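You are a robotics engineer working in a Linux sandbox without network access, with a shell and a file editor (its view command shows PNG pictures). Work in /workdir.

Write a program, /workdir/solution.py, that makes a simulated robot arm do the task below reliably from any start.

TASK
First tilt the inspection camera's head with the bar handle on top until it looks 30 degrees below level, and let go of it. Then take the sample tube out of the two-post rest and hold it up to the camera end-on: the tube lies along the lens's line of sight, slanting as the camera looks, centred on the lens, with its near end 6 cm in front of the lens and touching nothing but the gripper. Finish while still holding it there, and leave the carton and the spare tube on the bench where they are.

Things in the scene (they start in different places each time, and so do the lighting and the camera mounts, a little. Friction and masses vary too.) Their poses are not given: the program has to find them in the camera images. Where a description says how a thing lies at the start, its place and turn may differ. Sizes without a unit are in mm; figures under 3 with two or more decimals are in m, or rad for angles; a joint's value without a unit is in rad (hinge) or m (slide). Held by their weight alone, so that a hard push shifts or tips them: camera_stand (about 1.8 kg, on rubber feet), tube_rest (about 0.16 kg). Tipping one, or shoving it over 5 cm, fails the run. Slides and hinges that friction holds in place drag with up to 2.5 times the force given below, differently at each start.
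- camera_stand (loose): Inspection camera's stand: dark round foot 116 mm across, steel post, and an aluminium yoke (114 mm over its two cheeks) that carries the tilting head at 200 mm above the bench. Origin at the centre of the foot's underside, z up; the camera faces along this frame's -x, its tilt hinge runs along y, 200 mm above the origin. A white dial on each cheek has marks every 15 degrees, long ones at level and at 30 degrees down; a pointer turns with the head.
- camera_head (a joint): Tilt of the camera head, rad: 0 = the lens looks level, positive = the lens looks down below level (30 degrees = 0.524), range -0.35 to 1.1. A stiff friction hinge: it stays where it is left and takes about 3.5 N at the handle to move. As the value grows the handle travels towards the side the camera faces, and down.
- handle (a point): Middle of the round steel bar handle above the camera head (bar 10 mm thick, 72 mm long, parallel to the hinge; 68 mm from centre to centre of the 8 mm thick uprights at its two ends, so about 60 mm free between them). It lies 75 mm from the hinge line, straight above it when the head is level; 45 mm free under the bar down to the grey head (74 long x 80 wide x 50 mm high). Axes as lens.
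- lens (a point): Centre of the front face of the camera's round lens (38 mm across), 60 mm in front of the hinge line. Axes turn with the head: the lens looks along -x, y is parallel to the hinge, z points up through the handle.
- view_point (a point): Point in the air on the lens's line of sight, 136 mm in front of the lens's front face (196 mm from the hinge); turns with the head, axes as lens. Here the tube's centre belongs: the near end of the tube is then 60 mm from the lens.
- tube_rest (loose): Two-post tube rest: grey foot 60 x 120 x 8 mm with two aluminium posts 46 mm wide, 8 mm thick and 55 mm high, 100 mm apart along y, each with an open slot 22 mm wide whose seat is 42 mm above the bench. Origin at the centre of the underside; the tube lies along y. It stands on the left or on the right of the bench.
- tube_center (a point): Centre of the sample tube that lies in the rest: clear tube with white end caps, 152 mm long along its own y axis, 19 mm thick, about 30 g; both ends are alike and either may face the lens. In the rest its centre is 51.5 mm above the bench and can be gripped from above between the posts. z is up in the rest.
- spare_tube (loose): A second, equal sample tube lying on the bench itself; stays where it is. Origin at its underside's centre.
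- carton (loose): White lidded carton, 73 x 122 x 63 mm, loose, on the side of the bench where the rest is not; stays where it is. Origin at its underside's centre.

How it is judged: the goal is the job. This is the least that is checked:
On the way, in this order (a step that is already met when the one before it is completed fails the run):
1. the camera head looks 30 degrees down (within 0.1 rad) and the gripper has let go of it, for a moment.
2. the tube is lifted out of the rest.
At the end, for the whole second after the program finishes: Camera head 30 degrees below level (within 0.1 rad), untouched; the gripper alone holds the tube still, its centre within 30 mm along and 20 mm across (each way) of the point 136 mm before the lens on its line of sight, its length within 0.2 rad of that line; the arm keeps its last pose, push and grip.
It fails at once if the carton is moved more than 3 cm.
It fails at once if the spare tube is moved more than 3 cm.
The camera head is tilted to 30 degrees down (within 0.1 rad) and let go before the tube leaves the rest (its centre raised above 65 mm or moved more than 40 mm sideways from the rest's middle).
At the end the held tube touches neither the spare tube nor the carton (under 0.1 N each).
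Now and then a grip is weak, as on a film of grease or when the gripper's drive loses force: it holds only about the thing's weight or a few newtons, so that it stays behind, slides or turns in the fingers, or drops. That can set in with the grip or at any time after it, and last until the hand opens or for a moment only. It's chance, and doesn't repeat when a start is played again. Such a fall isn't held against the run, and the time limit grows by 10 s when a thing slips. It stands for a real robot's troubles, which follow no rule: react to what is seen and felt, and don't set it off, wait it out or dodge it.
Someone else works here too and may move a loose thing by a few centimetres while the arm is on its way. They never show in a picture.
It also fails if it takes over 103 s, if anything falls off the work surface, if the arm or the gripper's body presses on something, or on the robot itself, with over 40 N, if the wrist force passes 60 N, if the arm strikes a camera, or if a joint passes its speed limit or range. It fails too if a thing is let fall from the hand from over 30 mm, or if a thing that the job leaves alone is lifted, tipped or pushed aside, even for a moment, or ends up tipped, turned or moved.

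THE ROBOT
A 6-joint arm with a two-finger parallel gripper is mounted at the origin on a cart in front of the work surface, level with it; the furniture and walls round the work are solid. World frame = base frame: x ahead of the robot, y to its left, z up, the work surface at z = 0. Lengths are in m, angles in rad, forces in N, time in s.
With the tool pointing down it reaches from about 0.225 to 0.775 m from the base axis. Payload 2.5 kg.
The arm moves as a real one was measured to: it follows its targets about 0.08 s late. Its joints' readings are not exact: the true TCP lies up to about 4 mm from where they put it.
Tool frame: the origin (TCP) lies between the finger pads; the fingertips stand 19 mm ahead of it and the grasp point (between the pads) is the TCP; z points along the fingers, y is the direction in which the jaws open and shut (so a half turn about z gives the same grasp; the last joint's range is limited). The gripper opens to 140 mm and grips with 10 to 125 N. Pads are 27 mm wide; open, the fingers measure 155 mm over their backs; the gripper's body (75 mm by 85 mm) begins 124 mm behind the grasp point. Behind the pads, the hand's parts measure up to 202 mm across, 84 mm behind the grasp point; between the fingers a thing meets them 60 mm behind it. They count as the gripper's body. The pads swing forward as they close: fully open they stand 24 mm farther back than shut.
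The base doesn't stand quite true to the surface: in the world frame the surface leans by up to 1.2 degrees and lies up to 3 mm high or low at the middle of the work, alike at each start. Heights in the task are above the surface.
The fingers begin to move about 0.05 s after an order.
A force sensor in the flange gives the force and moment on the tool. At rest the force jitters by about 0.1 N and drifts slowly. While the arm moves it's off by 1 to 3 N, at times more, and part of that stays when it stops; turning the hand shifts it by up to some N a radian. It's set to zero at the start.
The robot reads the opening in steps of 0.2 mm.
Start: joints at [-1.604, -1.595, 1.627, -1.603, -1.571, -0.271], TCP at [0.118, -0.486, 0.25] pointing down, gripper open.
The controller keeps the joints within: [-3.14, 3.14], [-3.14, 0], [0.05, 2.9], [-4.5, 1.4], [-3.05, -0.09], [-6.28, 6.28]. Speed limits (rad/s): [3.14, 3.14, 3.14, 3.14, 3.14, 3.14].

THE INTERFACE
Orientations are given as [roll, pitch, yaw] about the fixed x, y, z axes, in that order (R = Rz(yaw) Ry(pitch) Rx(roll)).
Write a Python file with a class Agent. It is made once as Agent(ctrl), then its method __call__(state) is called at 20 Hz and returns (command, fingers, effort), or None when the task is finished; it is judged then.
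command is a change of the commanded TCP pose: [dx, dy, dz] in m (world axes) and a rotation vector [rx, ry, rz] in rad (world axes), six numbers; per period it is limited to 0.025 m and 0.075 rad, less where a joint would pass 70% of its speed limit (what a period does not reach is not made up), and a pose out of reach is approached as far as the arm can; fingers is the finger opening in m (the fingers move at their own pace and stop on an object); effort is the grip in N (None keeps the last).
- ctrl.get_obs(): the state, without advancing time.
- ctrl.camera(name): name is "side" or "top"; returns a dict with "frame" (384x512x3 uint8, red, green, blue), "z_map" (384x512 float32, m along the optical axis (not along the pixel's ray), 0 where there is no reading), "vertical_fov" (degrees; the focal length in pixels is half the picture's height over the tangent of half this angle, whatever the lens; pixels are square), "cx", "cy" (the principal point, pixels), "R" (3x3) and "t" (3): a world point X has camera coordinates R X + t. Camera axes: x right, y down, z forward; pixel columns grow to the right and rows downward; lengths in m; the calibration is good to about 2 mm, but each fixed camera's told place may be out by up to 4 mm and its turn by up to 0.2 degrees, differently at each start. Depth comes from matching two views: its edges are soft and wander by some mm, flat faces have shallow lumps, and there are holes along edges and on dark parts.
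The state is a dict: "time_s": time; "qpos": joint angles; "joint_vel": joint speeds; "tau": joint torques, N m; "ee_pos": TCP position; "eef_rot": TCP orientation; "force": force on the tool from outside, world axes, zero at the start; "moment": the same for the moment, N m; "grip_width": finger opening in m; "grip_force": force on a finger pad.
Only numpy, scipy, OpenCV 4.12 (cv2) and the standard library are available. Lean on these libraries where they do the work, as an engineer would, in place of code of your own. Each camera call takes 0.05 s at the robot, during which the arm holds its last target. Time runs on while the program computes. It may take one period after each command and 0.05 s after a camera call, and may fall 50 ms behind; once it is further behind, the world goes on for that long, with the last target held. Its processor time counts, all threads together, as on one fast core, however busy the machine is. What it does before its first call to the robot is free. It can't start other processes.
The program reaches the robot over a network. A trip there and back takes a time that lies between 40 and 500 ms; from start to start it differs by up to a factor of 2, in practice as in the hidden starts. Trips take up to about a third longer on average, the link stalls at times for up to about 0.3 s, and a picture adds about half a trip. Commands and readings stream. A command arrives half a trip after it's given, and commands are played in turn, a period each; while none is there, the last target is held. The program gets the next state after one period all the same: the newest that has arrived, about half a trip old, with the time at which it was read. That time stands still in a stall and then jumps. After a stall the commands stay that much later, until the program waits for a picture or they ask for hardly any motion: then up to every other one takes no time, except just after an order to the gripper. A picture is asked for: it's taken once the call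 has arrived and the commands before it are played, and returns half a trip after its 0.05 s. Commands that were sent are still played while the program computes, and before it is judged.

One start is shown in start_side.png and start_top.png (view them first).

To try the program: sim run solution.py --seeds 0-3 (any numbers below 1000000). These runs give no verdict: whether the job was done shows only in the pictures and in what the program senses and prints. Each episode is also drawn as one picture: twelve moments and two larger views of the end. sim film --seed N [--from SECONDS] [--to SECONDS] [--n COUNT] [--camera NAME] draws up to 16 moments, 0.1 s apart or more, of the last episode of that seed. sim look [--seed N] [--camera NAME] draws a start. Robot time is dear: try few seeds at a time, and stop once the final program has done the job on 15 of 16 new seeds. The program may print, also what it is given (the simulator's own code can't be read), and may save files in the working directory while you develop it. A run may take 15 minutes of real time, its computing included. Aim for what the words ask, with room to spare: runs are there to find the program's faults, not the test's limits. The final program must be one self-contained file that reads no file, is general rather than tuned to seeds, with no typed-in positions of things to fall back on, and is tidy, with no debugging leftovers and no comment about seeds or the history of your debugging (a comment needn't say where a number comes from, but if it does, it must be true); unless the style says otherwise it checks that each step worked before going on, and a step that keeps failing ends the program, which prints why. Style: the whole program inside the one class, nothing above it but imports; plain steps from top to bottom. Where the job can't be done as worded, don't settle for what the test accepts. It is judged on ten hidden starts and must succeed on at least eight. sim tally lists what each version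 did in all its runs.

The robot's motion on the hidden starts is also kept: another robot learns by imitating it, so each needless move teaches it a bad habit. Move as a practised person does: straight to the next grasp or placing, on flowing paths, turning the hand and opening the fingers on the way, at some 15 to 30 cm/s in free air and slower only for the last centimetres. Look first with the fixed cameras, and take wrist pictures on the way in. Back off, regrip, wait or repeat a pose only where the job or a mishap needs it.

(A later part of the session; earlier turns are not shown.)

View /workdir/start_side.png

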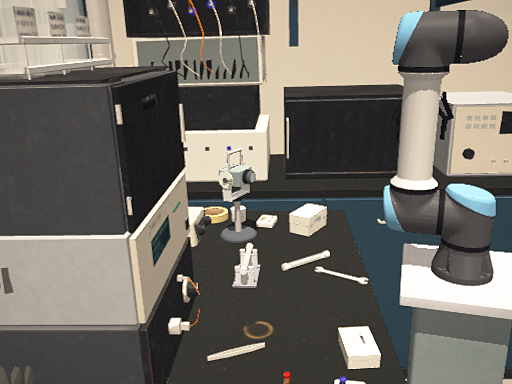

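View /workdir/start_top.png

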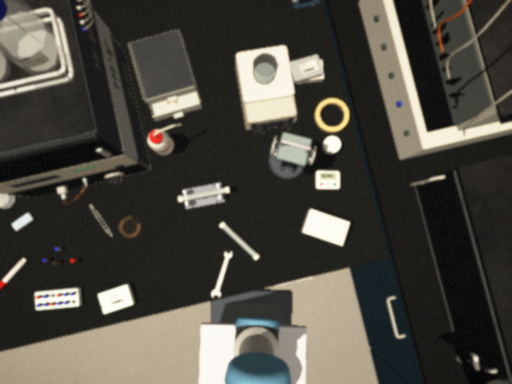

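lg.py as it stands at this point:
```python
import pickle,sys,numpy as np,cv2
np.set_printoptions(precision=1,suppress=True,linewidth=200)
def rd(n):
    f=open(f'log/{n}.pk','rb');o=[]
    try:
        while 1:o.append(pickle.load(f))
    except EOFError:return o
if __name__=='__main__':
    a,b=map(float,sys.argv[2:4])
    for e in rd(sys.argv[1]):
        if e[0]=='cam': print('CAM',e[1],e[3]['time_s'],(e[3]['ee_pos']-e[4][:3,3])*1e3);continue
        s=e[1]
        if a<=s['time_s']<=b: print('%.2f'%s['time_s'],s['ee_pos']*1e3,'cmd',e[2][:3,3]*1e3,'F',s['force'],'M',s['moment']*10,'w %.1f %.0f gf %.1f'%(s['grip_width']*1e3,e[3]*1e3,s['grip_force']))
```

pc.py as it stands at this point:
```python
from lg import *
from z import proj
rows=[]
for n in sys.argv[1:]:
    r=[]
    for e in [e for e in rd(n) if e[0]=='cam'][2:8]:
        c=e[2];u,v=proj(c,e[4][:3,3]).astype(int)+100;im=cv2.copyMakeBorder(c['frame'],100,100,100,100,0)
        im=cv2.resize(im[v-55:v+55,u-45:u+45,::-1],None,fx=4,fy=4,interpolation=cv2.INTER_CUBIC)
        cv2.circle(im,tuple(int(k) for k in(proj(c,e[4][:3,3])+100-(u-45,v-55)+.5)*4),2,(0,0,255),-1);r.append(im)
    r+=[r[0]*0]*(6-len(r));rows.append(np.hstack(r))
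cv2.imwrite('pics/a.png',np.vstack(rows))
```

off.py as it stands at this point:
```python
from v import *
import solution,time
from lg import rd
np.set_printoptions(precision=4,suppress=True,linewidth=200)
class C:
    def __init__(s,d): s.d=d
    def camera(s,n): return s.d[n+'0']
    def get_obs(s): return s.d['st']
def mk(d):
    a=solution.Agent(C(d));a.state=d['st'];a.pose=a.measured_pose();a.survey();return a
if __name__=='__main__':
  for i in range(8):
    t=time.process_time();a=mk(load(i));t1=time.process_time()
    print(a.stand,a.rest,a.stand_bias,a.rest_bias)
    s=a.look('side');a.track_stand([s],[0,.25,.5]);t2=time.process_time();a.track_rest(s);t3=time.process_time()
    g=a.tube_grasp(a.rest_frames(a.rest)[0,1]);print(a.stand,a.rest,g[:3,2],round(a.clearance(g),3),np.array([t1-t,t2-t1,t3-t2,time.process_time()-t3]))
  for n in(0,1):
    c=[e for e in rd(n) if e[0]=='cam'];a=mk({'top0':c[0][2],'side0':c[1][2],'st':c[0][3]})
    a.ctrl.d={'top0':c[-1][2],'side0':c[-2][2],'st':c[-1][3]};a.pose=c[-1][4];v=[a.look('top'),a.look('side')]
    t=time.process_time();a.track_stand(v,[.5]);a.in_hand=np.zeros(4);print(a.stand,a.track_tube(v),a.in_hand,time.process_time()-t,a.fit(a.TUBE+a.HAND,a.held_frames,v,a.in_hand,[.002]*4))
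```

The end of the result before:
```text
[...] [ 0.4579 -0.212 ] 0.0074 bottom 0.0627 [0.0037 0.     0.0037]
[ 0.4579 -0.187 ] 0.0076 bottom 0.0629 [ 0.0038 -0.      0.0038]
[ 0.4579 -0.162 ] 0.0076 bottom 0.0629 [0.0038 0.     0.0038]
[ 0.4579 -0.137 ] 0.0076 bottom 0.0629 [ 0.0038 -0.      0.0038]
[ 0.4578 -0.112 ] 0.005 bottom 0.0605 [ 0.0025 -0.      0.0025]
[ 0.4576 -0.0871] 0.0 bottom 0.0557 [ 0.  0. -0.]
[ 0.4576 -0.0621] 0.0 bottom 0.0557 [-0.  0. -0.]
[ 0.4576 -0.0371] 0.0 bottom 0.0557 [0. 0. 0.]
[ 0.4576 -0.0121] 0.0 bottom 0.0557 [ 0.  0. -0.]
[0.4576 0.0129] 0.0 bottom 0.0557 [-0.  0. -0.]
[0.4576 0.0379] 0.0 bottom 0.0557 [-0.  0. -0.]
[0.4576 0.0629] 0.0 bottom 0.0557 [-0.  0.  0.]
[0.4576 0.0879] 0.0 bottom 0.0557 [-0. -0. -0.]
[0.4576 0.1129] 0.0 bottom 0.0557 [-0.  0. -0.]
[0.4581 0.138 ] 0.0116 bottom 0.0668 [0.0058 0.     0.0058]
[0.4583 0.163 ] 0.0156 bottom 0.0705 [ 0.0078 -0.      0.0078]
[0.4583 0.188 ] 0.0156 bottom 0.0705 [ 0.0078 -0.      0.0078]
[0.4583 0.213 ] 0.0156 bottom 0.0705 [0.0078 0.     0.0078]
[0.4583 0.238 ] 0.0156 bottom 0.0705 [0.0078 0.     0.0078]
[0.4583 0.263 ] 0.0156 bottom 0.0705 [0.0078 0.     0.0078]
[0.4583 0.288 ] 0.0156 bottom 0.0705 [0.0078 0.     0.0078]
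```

```bash
cd /workdir; sim run solution.py --seeds 104-104 | grep -v drawn; sim run solution.py --seeds 200-207 | grep -v drawn
```

```text
seed 104: ran (20.6 s, 0.89 s of it while the program computed)
  peaks (forces smoothed over 0.04 s; joint_speed as a share of its limit): {'wrist_N': 6.03, 'joint_speed': 0.4}
  printed:
    Done: the lens looks 31.2 degrees down, and the tube is 11 mm from its place before it.
    Its low end is held 13 mm high, to clear what stands below.
1 run
seed 200: ran (22.24 s, 1.02 s of it while the program computed)
  peaks (forces smoothed over 0.04 s; joint_speed as a share of its limit): {'wrist_N': 7.98, 'joint_speed': 0.27}
  printed:
    Done: the lens looks 31.3 degrees down, and the tube is 4 mm from its place before it.
seed 201: ran (23.65 s, 0.79 s of it while the program computed)
  peaks (forces smoothed over 0.04 s; joint_speed as a share of its limit): {'wrist_N': 6.08, 'joint_speed': 0.5}
  printed:
    Done: the lens looks 31.4 degrees down, and the tube is 4 mm from its place before it.
seed 202: ran (22.85 s, 1.25 s of it while the program computed)
  peaks (forces smoothed over 0.04 s; joint_speed as a share of its limit): {'wrist_N': 6.04, 'joint_speed': 0.51}
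  printed:
    Done: the lens looks 30.6 degrees down, and the tube is 6 mm from its place before it.
seed 203: ran (22.95 s, 1.19 s of it while the program computed)
  peaks (forces smoothed over 0.04 s; joint_speed as a share of its limit): {'wrist_N': 7.1, 'joint_speed': 0.34}; upsets: ['camera_stand was moved 23 mm at 18.3 s']
  printed:
    Done: the lens looks 30.8 degrees down, and the tube is 0 mm from its place before it.
seed 204: ran (22.47 s, 1.05 s of it while the program computed)
  peaks (forces smoothed over 0.04 s; joint_speed as a share of its limit): {'wrist_N': 5.73, 'joint_speed': 0.29}
  printed:
    The head is at 0.65 rad: taking the handle again.
    The head is at 0.41 rad: taking the handle again.
    The head is at 0.66 rad: taking the handle again.
    The head is at 0.40 rad: taking the handle again.
    Giving up: the camera head will not come to 30 degrees
seed 205: ran (26.97 s, 1.25 s of it while the program computed)
  peaks (forces smoothed over 0.04 s; joint_speed as a share of its limit): {'wrist_N': 6.23, 'joint_speed': 0.37}; upsets: ['camera_stand was moved 21 mm at 13.0 s']
  printed:
    Done: the lens looks 31.9 degrees down, and the tube is 0 mm from its place before it.
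seed 206: ran (23.99 s, 1.15 s of it while the program computed)
  peaks (forces smoothed over 0.04 s; joint_speed as a share of its limit): {'wrist_N': 5.53, 'joint_speed': 0.48}; upsets: ['camera_stand was moved 22 mm at 18.7 s']
  printed:
    Done: the lens looks 30.2 degrees down, and the tube is 1 mm from its place before it.
seed 207: ran (23.11 s, 1.0 s of it while the program computed)
  peaks (forces smoothed over 0.04 s; joint_speed as a share of its limit): {'wrist_N': 6.12, 'joint_speed': 0.36}; upsets: ['camera_stand was moved 16 mm at 4.8 s']
  printed:
    The grip is weak: gripping again.
    Done: the lens looks 30.6 degrees down, and the tube is 2 mm from its place before it.
8 run
```

```bash
cd /workdir; cat solution.py wrap.txt > dbg.py; sim run dbg.py --seeds 204-204; python3 lg.py 21 5.5 13.5 | cut -c1-140; python3 pc.py 21
```

View /workdir/pics/a.png

```text
seed 204: ran (22.46 s, 1.09 s of it while the program computed)
  peaks (forces smoothed over 0.04 s; joint_speed as a share of its limit): {'wrist_N': 6.29, 'joint_speed': 0.29}
  printed:
    log 21
    t=5.9 stand [ 0.0004 -0.0006 -0.     -0.0006 -0.0014] [ 0.648  0.17  -0.    -0.172 -0.166]
    t=7.5 close True [-0.0028  0.0005  0.    ] 0.006670000000000001 59
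    t=10.1 stand [ 0.0001 -0.0008 -0.      0.0074  0.8151] [ 0.646  0.169 -0.    -0.165  0.649]
    The head is at 0.65 rad: taking the handle again.
    t=12.3 close True [ 0.0032 -0.0005  0.0024] 0.00644 59
    t=13.9 stand [ 0.0006 -0.     -0.     -0.004  -0.2295] [ 0.649  0.169 -0.    -0.169  0.419]
    The head is at 0.42 rad: taking the handle again.
    t=15.4 close True [-0.0027  0.0004 -0.0014] 0.00644 59
    t=16.9 stand [ 0.0004 -0.001   0.      0.0286  0.2369] [ 0.647  0.168 -0.    -0.14   0.656]
    The head is at 0.66 rad: taking the handle again.
    t=19.1 close True [ 0.0022 -0.0003  0.0017] 0.006670000000000001 59
    t=20.9 stand [-0.0003  0.0011 -0.     -0.0186 -0.249 ] [ 0.649  0.169 -0.    -0.159  0.407]
    The head is at 0.41 rad: taking the handle again.
    Giving up: the camera head will not come to 30 degrees
seed 204 drawn, picture: /workdir/pics/film_55_204.png
1 run
CAM top 0.4 [0. 0. 0.]
CAM side 0.8667 [ 0. -0.  0.]
CAM side 5.8667 [-0.  0. -0.]
6.00 [660.5 170.3 271. ] cmd [660.5 170.2 271. ] F [-0.3 -0.2  0.4] M [-0.2  0.1  0.1] w 109.9 86 gf 0.0
6.05 [660.5 170.2 271. ] cmd [660.5 170.2 271. ] F [-0.3 -0.5 -0. ] M [-0.1  0.1  0.1] w 109.9 74 gf 0.0
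6.08 [660.5 170.2 271. ] cmd [660.5 170.2 271. ] F [-0.3 -0.3 -0.1] M [-0.2 -0.   0. ] w 109.9 62 gf 0.0
6.13 [660.5 170.2 271. ] cmd [660.5 170.2 271. ] F [-0.4 -0.6  0.2] M [-0.2  0.1  0.1] w 109.9 50 gf 0.0
6.16 [660.5 170.3 271. ] cmd [660.5 170.2 271. ] F [-0.5 -0.3  0.2] M [-0.2  0.1  0.1] w 109.9 38 gf 0.0
6.21 [660.5 170.3 271. ] cmd [660.5 170.2 271. ] F [-0.3 -0.3 -0. ] M [-0.2  0.1  0.1] w 109.9 34 gf 0.0
6.24 [660.5 170.3 271. ] cmd [660.5 170.2 271. ] F [-0.1 -0.3  0.2] M [-0.2 -0.   0. ] w 109.9 32 gf 0.0
6.29 [660.5 170.2 271. ] cmd [660.5 170.2 271. ] F [-0.2 -0.7  0.1] M [-0.2  0.   0.1] w 109.9 30 gf 0.0
6.38 [660.5 170.3 271. ] cmd [660.5 170.2 271. ] F [-0.4 -0.4 -0.1] M [-0.1 -0.1  0.1] w 92.2 28 gf 0.0
6.44 [660.5 170.2 271. ] cmd [660.5 170.2 271. ] F [-0.5 -0.3  0.1] M [-0.1  0.1  0. ] w 78.2 26 gf 0.0
6.49 [660.5 170.2 271. ] cmd [660.5 170.2 271. ] F [-0.1 -0.3 -0.2] M [-0.1  0.   0.2] w 66.2 24 gf 0.0
6.56 [660.5 170.2 271. ] cmd [660.5 170.2 271. ] F [-0.5 -0.5 -0. ] M [-0.2 -0.   0.1] w 50.4 22 gf 0.0
6.61 [660.5 170.2 271. ] cmd [660.5 170.2 271. ] F [-0.7 -0.3 -0.1] M [-0.4 -0.1  0.1] w 38.4 20 gf 0.0
6.62 [660.5 170.2 271. ] cmd [660.5 170.2 271. ] F [-0.5 -0.4  0.3] M [-0.1 -0.   0.1] w 35.4 18 gf 0.0
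6.67 [660.5 170.2 271. ] cmd [660.5 170.2 271. ] F [-0.2 -0.5 -0. ] M [-0.2  0.   0.1] w 32.4 16 gf 0.0
6.74 [660.5 170.2 271. ] cmd [660.5 170.2 271. ] F [-0.2 -0.3  0.3] M [-0.2  0.1  0.1] w 30.1 14 gf 0.0
6.79 [660.5 170.2 271. ] cmd [660.5 170.2 271. ] F [-0.3 -0.3  0.1] M [-0.2 -0.   0.1] w 28.1 12 gf 0.0
6.82 [660.5 170.2 271. ] cmd [660.5 170.2 271. ] F [-0.3 -0.2  0.3] M [-0.1  0.   0. ] w 26.7 10 gf 0.0
6.87 [660.5 170.2 271. ] cmd [660.5 170.2 271. ] F [-0.5 -0.2 -0.2] M [-0.2  0.1  0. ] w 24.6 8 gf 0.0
6.96 [660.5 170.2 271. ] cmd [660.5 170.2 271. ] F [-0.6 -0.2 -0.3] M [-0.2  0.1  0.1] w 21.2 6 gf 0.0
7.00 [660.5 170.2 271. ] cmd [660.5 170.2 271. ] F [-0.1 -0.5  0.1] M [-0.2 -0.   0.1] w 20.0 4 gf 0.0
7.05 [660.5 170.2 271. ] cmd [660.5 170.2 271. ] F [-0.3 -0.5  0.3] M [-0.2  0.   0.1] w 18.2 2 gf 0.0
7.11 [660.4 170.3 271. ] cmd [660.5 170.2 271. ] F [-4.3  0.4  1.7] M [ 2.2 12.6  0.3] w 15.2 0 gf 1.8
7.16 [660.2 170.3 271. ] cmd [660.5 170.2 271. ] F [-5.1  0.6  1.3] M [ 1.9 13.3  0.2] w 13.3 0 gf 1.7
7.20 [660.2 170.4 271.1] cmd [660.5 170.2 271. ] F [-3.8  0.2  1.9] M [ 1.3 10.6  0.3] w 12.2 0 gf 1.6
7.25 [660.2 170.4 271.1] cmd [660.5 170.2 271. ] F [-3.6 -0.2  2.1] M [ 1.3 10.7  0.3] w 10.1 0 gf 1.6
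7.27 [660.2 170.4 271.1] cmd [660.5 170.2 271. ] F [-3.5  0.1  1.7] M [ 1.5 10.1  0.2] w 10.1 0 gf 1.6
7.32 [660.2 170.4 271.1] cmd [660.5 170.2 271. ] F [-3.5  0.4  3.8] M [ 1.8 10.9  0.7] w 9.0 0 gf 14.7
7.41 [660.2 170.4 271.3] cmd [660.5 170.2 271. ] F [-3.  -0.   5.1] M [ 1.3 10.7  1. ] w 6.9 0 gf 52.2
7.46 [660.2 170.4 271.3] cmd [660.4 170.2 271. ] F [-3.8 -0.1  3.4] M [ 1.5 11.6  1. ] w 6.7 0 gf 58.8
7.49 [660.2 170.4 271.3] cmd [660.2 170.3 271.1] F [-4.   0.3  3.2] M [ 1.5 11.6  1. ] w 6.7 0 gf 58.8
7.54 [660.2 170.4 271.3] cmd [659.7 170.4 271.1] F [-3.8  0.1  3.6] M [ 1.6 11.6  1.1] w 6.7 0 gf 58.8
7.60 [660.2 170.4 271.3] cmd [658.8 170.5 271.2] F [-3.9  0.   3.3] M [ 1.5 11.5  1.1] w 6.7 0 gf 58.8
7.64 [660.2 170.4 271.3] cmd [657.5 170.8 271.4] F [-3.7 -0.   3.4] M [ 1.5 11.6  1.1] w 6.7 0 gf 58.8
7.69 [660.2 170.4 271.3] cmd [655.7 171.1 271.6] F [-3.8  0.   3.5] M [ 1.5 11.6  1. ] w 6.7 0 gf 58.8
7.73 [660.2 170.4 271.3] cmd [653.7 171.4 271.7] F [-3.8  0.   3.5] M [ 1.5 11.6  1. ] w 6.7 0 gf 58.8
7.73 [660.2 170.4 271.3] cmd [651.4 171.8 271.9] F [-3.8  0.   3.5] M [ 1.5 11.6  1. ] w 6.7 0 gf 58.8
7.78 [660.2 170.4 271.3] cmd [649.1 172.2 272. ] F [-3.8  0.   3.6] M [ 1.6 11.6  0.9] w 6.7 0 gf 58.8
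7.90 [660.2 170.4 271.3] cmd [646.9 172.6 272. ] F [-3.6 -0.1  3.9] M [ 1.7 11.7  1. ] w 6.7 0 gf 58.8
7.94 [660.1 170.4 271.2] cmd [644.6 173.  272. ] F [-3.3 -0.2  3.5] M [ 1.5 11.5  1. ] w 6.7 0 gf 58.8
7.99 [659.8 170.4 271.2] cmd [642.3 173.4 271.9] F [-2.4 -0.5  2.9] M [ 1.7 11.1  1. ] w 6.7 0 gf 58.8
7.99 [659.8 170.4 271.2] cmd [640.  173.8 271.7] F [-2.4 -0.5  2.9] M [ 1.7 11.1  1. ] w 6.7 0 gf 58.8
7.99 [659.8 170.4 271.2] cmd [638.  174.2 271.6] F [-2.4 -0.5  2.9] M [ 1.7 11.1  1. ] w 6.7 0 gf 58.8
8.16 [656.4 170.9 271.3] cmd [636.  174.5 271.3] F [ 2.9 -0.5 -0.1] M [ 0.2 -3.3  1.5] w 6.4 0 gf 58.6
8.20 [654.8 171.2 271.5] cmd [634.  174.8 271. ] F [ 3.4 -0.8  0.1] M [-0.4 -3.7  1.4] w 6.4 0 gf 58.6
8.23 [653.4 171.4 271.6] cmd [632.1 175.2 270.7] F [ 2.9 -1.3 -0.3] M [-0.7 -3.3  1.3] w 6.4 0 gf 58.5
8.28 [651.1 171.8 271.7] cmd [630.2 175.5 270.3] F [ 1.  -1.3 -2.3] M [-1.5 -0.2  1.1] w 6.4 0 gf 58.4
8.29 [650.7 171.9 271.8] cmd [628.2 175.8 269.8] F [ 0.1 -0.8 -1.5] M [-0.9  1.   1. ] w 6.4 0 gf 58.4
8.34 [649.  172.2 272. ] cmd [626.3 176.2 269.3] F [ 3.9  0.  -1.6] M [-0.9 -3.5  1. ] w 6.4 0 gf 58.5
8.44 [645.1 172.9 271.9] cmd [624.4 176.5 268.7] F [ 3.2 -1.6 -0.5] M [-1.2 -3.4  1. ] w 6.4 0 gf 58.6
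8.49 [642.8 173.3 271.9] cmd [622.5 176.8 268.1] F [ 2.9 -0.8 -0.1] M [-0.9 -2.7  0.9] w 6.4 0 gf 58.5
8.54 [640.5 173.7 271.8] cmd [620.7 177.1 267.5] F [ 3.1 -0.6 -0.9] M [-1.1 -2.2  0.8] w 6.4 0 gf 58.5
8.57 [639.1 173.9 271.7] cmd [618.8 177.5 266.8] F [ 2.1 -0.3 -1.3] M [-1.1 -1.3  0.8] w 6.4 0 gf 58.5
8.62 [637.4 174.2 271.5] cmd [617.  177.8 266. ] F [ 3.7 -1.1 -0.5] M [-1.  -0.8  0.7] w 6.4 0 gf 58.5
8.69 [634.4 174.7 271.1] cmd [615.2 178.1 265.2] F [ 2.7 -0.6 -1.3] M [-0.8 -0.2  0.6] w 6.4 0 gf 58.5
8.74 [632.5 175.1 270.8] cmd [613.4 178.4 264.3] F [ 3.7 -1.6 -0.3] M [-0.5  0.1  0.7] w 6.4 0 gf 58.5
8.80 [630.2 175.4 270.3] cmd [611.7 178.7 263.5] F [ 3.5 -2.   0.1] M [-0.9  0.8  0.6] w 6.4 0 gf 58.5
8.85 [628.3 175.8 269.8] cmd [610.1 178.9 262.6] F [ 3.2 -1.   0.8] M [-0.8  1.5  0.7] w 6.4 0 gf 58.5
8.90 [626.4 176.1 269.3] cmd [608.8 179.2 261.8] F [ 2.5 -1.   0.6] M [-0.8  2.2  0.7] w 6.4 0 gf 58.5
8.95 [624.5 176.4 268.7] cmd [607.6 179.4 261.1] F [ 3.9 -1.5  0.3] M [-0.9  2.5  0.6] w 6.4 0 gf 58.5
8.99 [622.9 176.7 268.2] cmd [606.6 179.5 260.5] F [ 4.1 -1.8 -0.2] M [-1.   3.1  0.6] w 6.4 0 gf 58.5
9.04 [621.1 177.  267.6] cmd [605.9 179.6 260. ] F [ 4.2 -1.6  0.2] M [-0.9  3.7  0.5] w 6.4 0 gf 58.5
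9.10 [618.9 177.4 266.7] cmd [605.4 179.7 259.7] F [ 3.1 -1.8 -0.3] M [-0.9  4.5  0.2] w 6.4 0 gf 58.5
9.15 [617.1 177.7 266. ] cmd [605.1 179.8 259.5] F [ 3.5 -1.2 -1.1] M [-1.1  4.8  0.2] w 6.4 0 gf 58.5
9.20 [615.3 178.  265.2] cmd [604.9 179.8 259.4] F [ 3.7 -1.1 -0.3] M [-1.1  5.3 -0.1] w 6.4 0 gf 58.5
9.22 [614.4 178.1 264.8] cmd [604.8 179.8 259.3] F [ 3.6 -1.4  0.4] M [-1.1  5.7 -0.2] w 6.4 0 gf 58.5
9.27 [612.9 178.4 264. ] cmd [604.8 179.8 259.3] F [ 3.6 -1.3  0.7] M [-1.2  5.8 -0.3] w 6.4 0 gf 58.5
9.36 [610.  178.9 262.5] cmd [604.8 179.8 259.3] F [ 4.  -1.9  0.2] M [-1.8  6.  -0.8] w 6.4 70 gf 58.6
9.41 [608.6 179.1 261.7] cmd [604.8 179.8 259.3] F [ 3.9 -2.3  0. ] M [-2.   6.3 -1. ] w 6.4 70 gf 58.6
9.44 [607.8 179.2 261.2] cmd [604.8 179.8 259.3] F [ 3.5 -2.5  0.3] M [-1.9  6.3 -1. ] w 6.4 70 gf 58.6
9.49 [606.8 179.4 260.6] cmd [604.8 179.8 259.3] F [ 3.5 -2.4  0.8] M [-1.8  6.6 -1.2] w 6.4 70 gf 58.6
9.55 [606.  179.5 260.1] cmd [604.8 179.8 259.3] F [ 3.  -1.8  0.5] M [-2.1  6.8 -1.4] w 6.4 70 gf 58.6
CAM side 10.1167 [-0. -0. -0.]
9.60 [605.4 179.6 259.7] cmd [604.8 179.8 259.3] F [ 4.  -1.9  0.8] M [-1.9  6.9 -1.4] w 6.4 70 gf 58.5
10.32 [604.8 179.8 259.3] cmd [604.8 179.8 259.3] F [ 1.3 -0.8  1. ] M [ 1.9 12.  -0.2] w 69.9 70 gf 0.0
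10.32 [604.8 179.8 259.3] cmd [604.6 179.7 259.1] F [ 1.3 -0.8  1. ] M [ 1.9 12.  -0.2] w 69.9 70 gf 0.0
10.32 [604.8 179.8 259.3] cmd [604.3 179.6 258.8] F [ 1.3 -0.8  1. ] M [ 1.9 12.  -0.2] w 69.9 70 gf 0.0
10.32 [604.8 179.8 259.3] cmd [603.9 179.4 258.4] F [ 1.3 -0.8  1. ] M [ 1.9 12.  -0.2] w 69.9 70 gf 0.0
10.52 [604.8 179.8 259.3] cmd [603.3 179.1 258. ] F [ 1.7 -0.6  0.8] M [ 2.  12.  -0.2] w 69.9 70 gf 0.0
10.57 [604.8 179.8 259.3] cmd [602.9 178.9 257.6] F [ 1.5 -0.5  0.6] M [ 2.  12.  -0.1] w 69.9 70 gf 0.0
10.62 [604.8 179.8 259.3] cmd [602.6 178.8 257.3] F [ 1.5 -0.6  0.9] M [ 2.  11.9 -0.2] w 69.9 70 gf 0.0
10.68 [604.8 179.8 259.3] cmd [602.4 178.7 257.1] F [ 1.5 -0.3  0.8] M [ 2.  11.7 -0.2] w 69.9 70 gf 0.0
10.72 [604.8 179.8 259.3] cmd [602.2 178.6 257. ] F [ 1.8 -0.7  1.1] M [ 2.  11.8 -0.2] w 69.9 70 gf 0.0
10.77 [604.7 179.7 259.2] cmd [602.1 178.6 256.9] F [ 1.5 -0.3  0.6] M [ 2.  12.  -0.2] w 69.9 70 gf 0.0
10.82 [604.4 179.7 258.9] cmd [602.1 178.6 256.9] F [ 1.9 -0.8 -0.1] M [ 2.2 12.3 -0.2] w 69.9 70 gf 0.0
10.87 [604.  179.6 258.3] cmd [602.1 178.6 256.9] F [ 1.3 -0.9 -0.2] M [ 2.  12.7 -0.2] w 69.9 70 gf 0.0
10.91 [603.6 179.5 257.9] cmd [602.1 178.6 256.9] F [ 0.2 -0.5  0.2] M [ 2.2 12.9 -0.2] w 69.9 58 gf 0.0
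10.92 [603.6 179.5 257.8] cmd [602.1 178.6 256.9] F [ 0.8 -0.6 -0.2] M [ 2.1 12.4 -0.2] w 69.9 46 gf 0.0
10.97 [603.3 179.2 257.7] cmd [602.1 178.6 256.9] F [ 1.6 -0.4  0.4] M [ 1.5 10.9 -0.2] w 69.9 34 gf 0.0
11.07 [602.8 178.7 257.7] cmd [602.1 178.6 256.9] F [ 1.2 -0.6  0.5] M [ 1.4 10.2 -0.3] w 69.9 34 gf 0.0
11.10 [602.7 178.6 257.5] cmd [602.1 178.6 256.9] F [ 1.4 -0.6  0.2] M [ 1.5 10.4 -0.3] w 69.9 32 gf 0.0
11.15 [602.4 178.6 257.3] cmd [602.1 178.6 256.9] F [ 1.  -0.2  0.7] M [ 1.5 10.6 -0.3] w 69.9 30 gf 0.0
11.22 [602.2 178.5 257. ] cmd [602.1 178.6 256.9] F [ 1.3 -0.2  0.2] M [ 1.8 10.9 -0.1] w 69.9 28 gf 0.0
11.27 [602.2 178.5 256.9] cmd [602.1 178.6 256.9] F [ 0.7 -0.   0.1] M [ 1.7 10.9 -0.2] w 69.9 26 gf 0.0
11.29 [602.2 178.5 256.9] cmd [602.1 178.6 256.9] F [ 1.3 -0.2  0. ] M [ 1.7 10.9 -0.1] w 69.9 24 gf 0.0
11.34 [602.1 178.6 256.9] cmd [602.1 178.6 256.9] F [ 1.  -0.1  0.3] M [ 1.7 10.8 -0.1] w 60.3 22 gf 0.0
11.40 [602.1 178.5 256.9] cmd [602.1 178.6 256.9] F [ 0.9 -0.7 -0.1] M [ 1.7 10.8 -0.2] w 46.5 20 gf 0.0
11.45 [602.1 178.5 256.9] cmd [602.1 178.6 256.9] F [ 0.8 -0.2  0. ] M [ 1.7 10.9 -0.2] w 35.4 18 gf 0.0
11.47 [602.1 178.6 256.9] cmd [602.1 178.6 256.9] F [ 1.1 -0.2  0.3] M [ 1.7 10.9 -0.2] w 34.3 16 gf 0.0
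11.53 [602.1 178.6 256.9] cmd [602.1 178.6 256.9] F [ 0.9 -0.4  0.1] M [ 1.7 10.9 -0.2] w 32.2 14 gf 0.0
11.61 [602.1 178.6 256.9] cmd [602.1 178.6 256.9] F [ 0.7 -0.4  0.4] M [ 1.7 10.9 -0.2] w 28.8 12 gf 0.0
11.68 [602.1 178.6 256.9] cmd [602.1 178.6 256.9] F [ 1.2 -0.2  0.3] M [ 1.7 10.9 -0.1] w 26.7 10 gf 0.0
11.72 [602.1 178.6 256.9] cmd [602.1 178.6 256.9] F [ 0.7 -0.4  0.3] M [ 1.7 10.9 -0.2] w 24.6 8 gf 0.0
11.78 [602.1 178.6 256.9] cmd [602.1 178.6 256.9] F [ 0.8 -0.2  0.5] M [ 1.6 10.9 -0.2] w 22.5 6 gf 0.0
11.82 [602.1 178.6 256.9] cmd [602.1 178.6 256.9] F [ 1.  -0.3  0.4] M [ 1.6 10.9 -0.2] w 20.7 4 gf 0.0
11.86 [602.1 178.6 256.9] cmd [602.1 178.6 256.9] F [ 1.1 -0.5  0.4] M [ 1.7 10.9 -0.2] w 20.0 2 gf 0.0
11.91 [602.3 178.5 257.2] cmd [602.1 178.6 256.9] F [ 3.7 -0.6  0.7] M [0.8 3.6 0. ] w 18.2 0 gf 1.1
11.97 [602.4 178.5 257.5] cmd [602.1 178.6 256.9] F [ 3.1 -1.1  4.5] M [-0.4 -1.7 -0.2] w 15.2 0 gf 1.7
12.02 [602.4 178.5 257.6] cmd [602.1 178.6 256.9] F [ 2.8 -0.8  5.3] M [-0.4 -1.9 -0.2] w 13.3 0 gf 1.7
12.04 [602.5 178.5 257.7] cmd [602.1 178.6 256.9] F [ 2.8 -0.7  3.6] M [ 0.1 -0.7  0. ] w 12.2 0 gf 1.8
12.09 [602.5 178.5 257.7] cmd [602.1 178.6 256.9] F [ 2.2 -0.7  4.1] M [-0.1 -0.8 -0. ] w 10.3 0 gf 1.8
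12.14 [602.5 178.5 257.8] cmd [602.1 178.6 256.9] F [ 1.1 -0.6  4.9] M [-0.2  0.8 -0.4] w 8.7 0 gf 18.2
12.19 [602.5 178.5 257.9] cmd [602.1 178.6 256.9] F [ 0.4 -0.6  5.2] M [-0.3  1.6 -0.6] w 7.6 0 gf 39.3
12.27 [602.5 178.5 258. ] cmd [602.1 178.6 256.9] F [-0.2 -0.3  5.9] M [-0.6  2.  -0.9] w 6.4 0 gf 58.8
12.32 [602.5 178.5 258. ] cmd [602.1 178.6 256.9] F [-0.2 -0.4  5.7] M [-0.7  1.8 -0.9] w 6.4 0 gf 58.8
12.37 [602.5 178.5 257.9] cmd [602.4 178.5 257.1] F [-0.1 -0.5  5.8] M [-0.5  1.8 -0.9] w 6.4 0 gf 58.8
12.41 [602.5 178.5 258. ] cmd [603.  178.4 257.6] F [ 0.1 -0.5  6.1] M [-0.7  1.9 -0.8] w 6.4 0 gf 58.8
12.46 [602.5 178.5 257.9] cmd [604.2 178.2 258.5] F [ 0.  -0.3  5.9] M [-0.6  1.8 -0.9] w 6.4 0 gf 58.8
12.53 [602.5 178.5 258. ] cmd [606.  177.9 259.8] F [ 0.1 -0.6  5.9] M [-0.7  1.9 -0.9] w 6.4 0 gf 58.8
12.57 [602.5 178.5 257.9] cmd [608.3 177.6 261.5] F [-0.1 -0.8  6.1] M [-0.6  1.9 -0.9] w 6.4 0 gf 58.8
12.62 [602.5 178.5 257.9] cmd [610.1 177.3 262.7] F [ 0.1 -0.8  6. ] M [-0.6  2.  -0.9] w 6.4 0 gf 58.8
12.68 [602.5 178.5 258. ] cmd [611.6 177.  263.6] F [-0.  -0.5  5.9] M [-0.6  1.9 -0.8] w 6.4 0 gf 58.8
12.72 [602.5 178.5 258. ] cmd [612.9 176.8 264.5] F [-0.2 -0.7  5.9] M [-0.6  1.9 -0.9] w 6.4 0 gf 58.8
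12.77 [602.5 178.6 257.9] cmd [614.1 176.6 265.1] F [-0.3 -0.2  5.4] M [-0.4  3.1 -0.9] w 6.4 0 gf 58.8
12.79 [602.5 178.6 257.9] cmd [615.1 176.5 265.7] F [-1.1 -0.4  5.4] M [-0.2  4.4 -0.7] w 6.4 0 gf 58.8
12.84 [602.7 178.5 258. ] cmd [615.8 176.4 266.1] F [-3.1 -0.9  4.9] M [ 0.1  9.9 -1.3] w 6.4 0 gf 58.9
12.92 [603.7 178.4 258.4] cmd [616.3 176.3 266.3] F [-3.6 -0.   1.8] M [ 2.2 16.5 -0.5] w 6.4 0 gf 58.7
12.96 [604.8 178.3 258.9] cmd [616.7 176.2 266.5] F [-3.1  0.5 -0.3] M [ 3.  17.9 -0.4] w 6.4 0 gf 58.5
12.98 [605.7 178.1 259.4] cmd [616.9 176.2 266.6] F [-2.3  0.5 -1.2] M [ 3.1 19.  -0.4] w 6.4 0 gf 58.4
13.03 [607.6 177.8 260.6] cmd [616.9 176.2 266.6] F [-1.4  0.4 -2.8] M [ 3.5 20.  -0.4] w 6.4 0 gf 58.4
13.12 [610.9 177.2 262.6] cmd [616.9 176.2 266.6] F [-0.3 -0.2 -3.3] M [ 3.6 20.9 -0.2] w 6.4 0 gf 58.4
13.15 [611.6 177.1 263. ] cmd [616.9 176.2 266.6] F [-0.4 -0.1 -3.8] M [ 3.7 20.6 -0.1] w 6.4 70 gf 58.4
13.20 [612.9 176.8 263.8] cmd [616.9 176.2 266.6] F [-0.2  0.1 -4.7] M [ 3.7 20.1 -0.1] w 6.4 70 gf 58.4
13.27 [614.4 176.6 264.6] cmd [616.9 176.2 266.6] F [ 0.3  0.4 -3.9] M [ 3.9 19.2 -0.1] w 6.4 70 gf 58.4
13.32 [615.2 176.4 265. ] cmd [616.9 176.2 266.6] F [ 0.4  0.3 -5. ] M [ 4.  19.2  0.1] w 6.4 70 gf 58.4
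13.36 [615.7 176.3 265.3] cmd [616.9 176.2 266.6] F [-0.4  0.4 -4.7] M [ 4.1 18.9  0.1] w 6.4 70 gf 58.4
CAM side 13.9083 [ 0. -0.  0.]
13.41 [616.2 176.3 265.6] cmd [616.9 176.2 266.6] F [-0.6  0.3 -4.3] M [ 3.9 18.6  0.1] w 6.4 58 gf 58.4
CAM side 16.875 [ 0. -0. -0.]
CAM side 20.9083 [ 0. -0. -0.]
```

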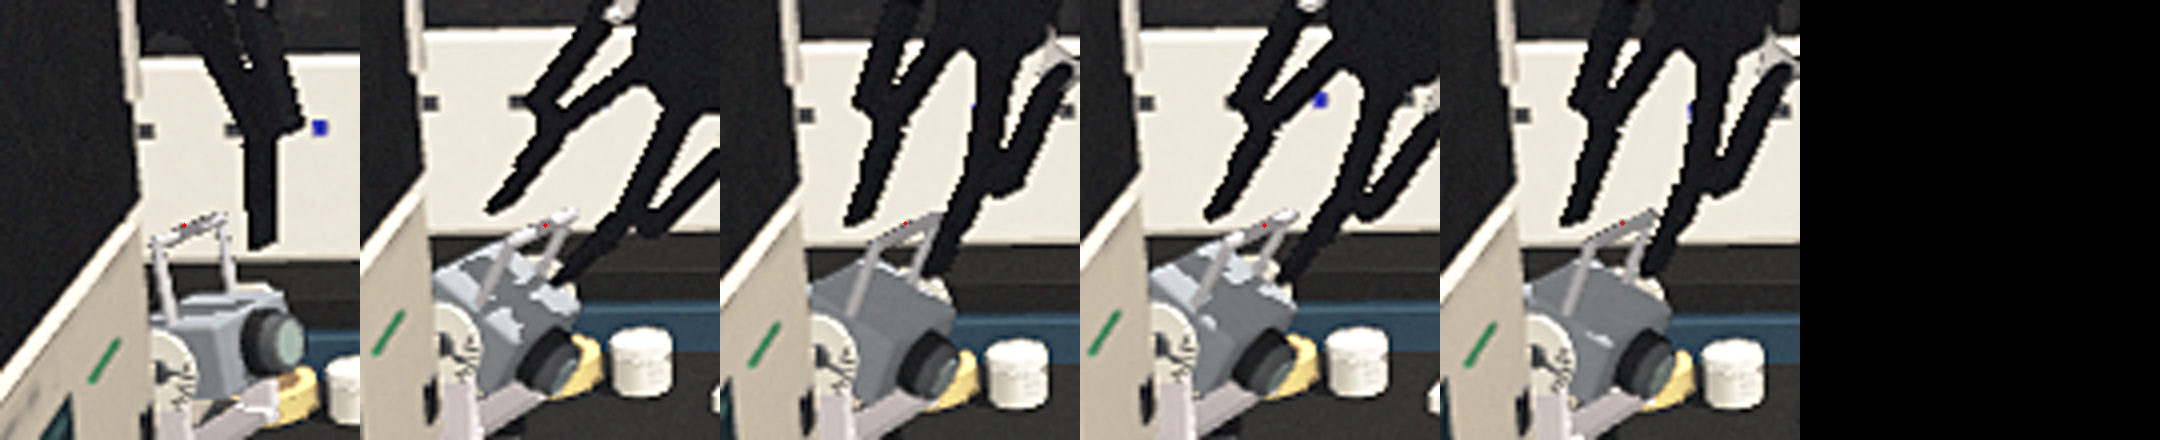

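```bash
cd /workdir; cat > off6.py <<'E'
from off import *
n=int(sys.argv[1]);L=rd(n);c=[e for e in L if e[0]=='cam'];a=mk({'top0':c[0][2],'side0':c[1][2],'st':c[0][3]})
def at(e): a.ctrl.d={e[1]+'0':e[2],'st':e[3]};a.pose=e[4];return a.look(e[1])
print(a.stand,a.camera_shift,a.stand_bias);R=[]
for e in c[1:6]:
    v=at(e);p,m=a.search(a.STAND,a.stand_frames,[v],a.stand[:3]+a.grid(.02,.005),[a.stand[3]],np.arange(-.2,.8,.1),(.003,.005,0,.07,.06));print(p,m)
    F=a.stand_frames(p)[0];sl,w=a.outline(a.STAND,F,v,.004);uv=a.project(v,np.einsum('bij,nbj->ni',F[:,:3],sl.reshape(len(sl),2,4)))
    u,vv=a.project(v,np.r_[a.stand[:2],.14]).astype(int)
    im=cv2.resize(e[2]['frame'][vv-64:vv+60,u-24:u+36,::-1],None,fx=6,fy=6,interpolation=cv2.INTER_CUBIC)
    for q in uv: cv2.circle(im,tuple(int(k) for k in (q-(u-24,vv-64)+.5)*6),1,(0,0,255),-1)
    R.append(im)
cv2.imwrite('pics/a.png',np.hstack(R))
E
python3 off6.py 21
```

View /workdir/pics/a.png

```text
[ 0.6476  0.1703  0.     -0.1717 -0.1647] {'top': array([-0.0024,  0.    ,  0.    ]), 'side': array([0.0024, 0.    , 0.0042])} [-0.     -0.      0.      0.0183  0.    ]
[ 0.6476  0.1703 -0.     -0.1538 -0.165 ] 0.2578808069229126
[ 0.648   0.1696 -0.     -0.1536 -0.1664] 0.26351064443588257
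[ 0.6485  0.1688  0.     -0.128   0.6466] 0.23625561594963074
[ 0.6486  0.1689 -0.     -0.1499  0.4178] 0.24752399325370789
[ 0.649   0.168  -0.     -0.1224  0.6566] 0.2439155876636505
```

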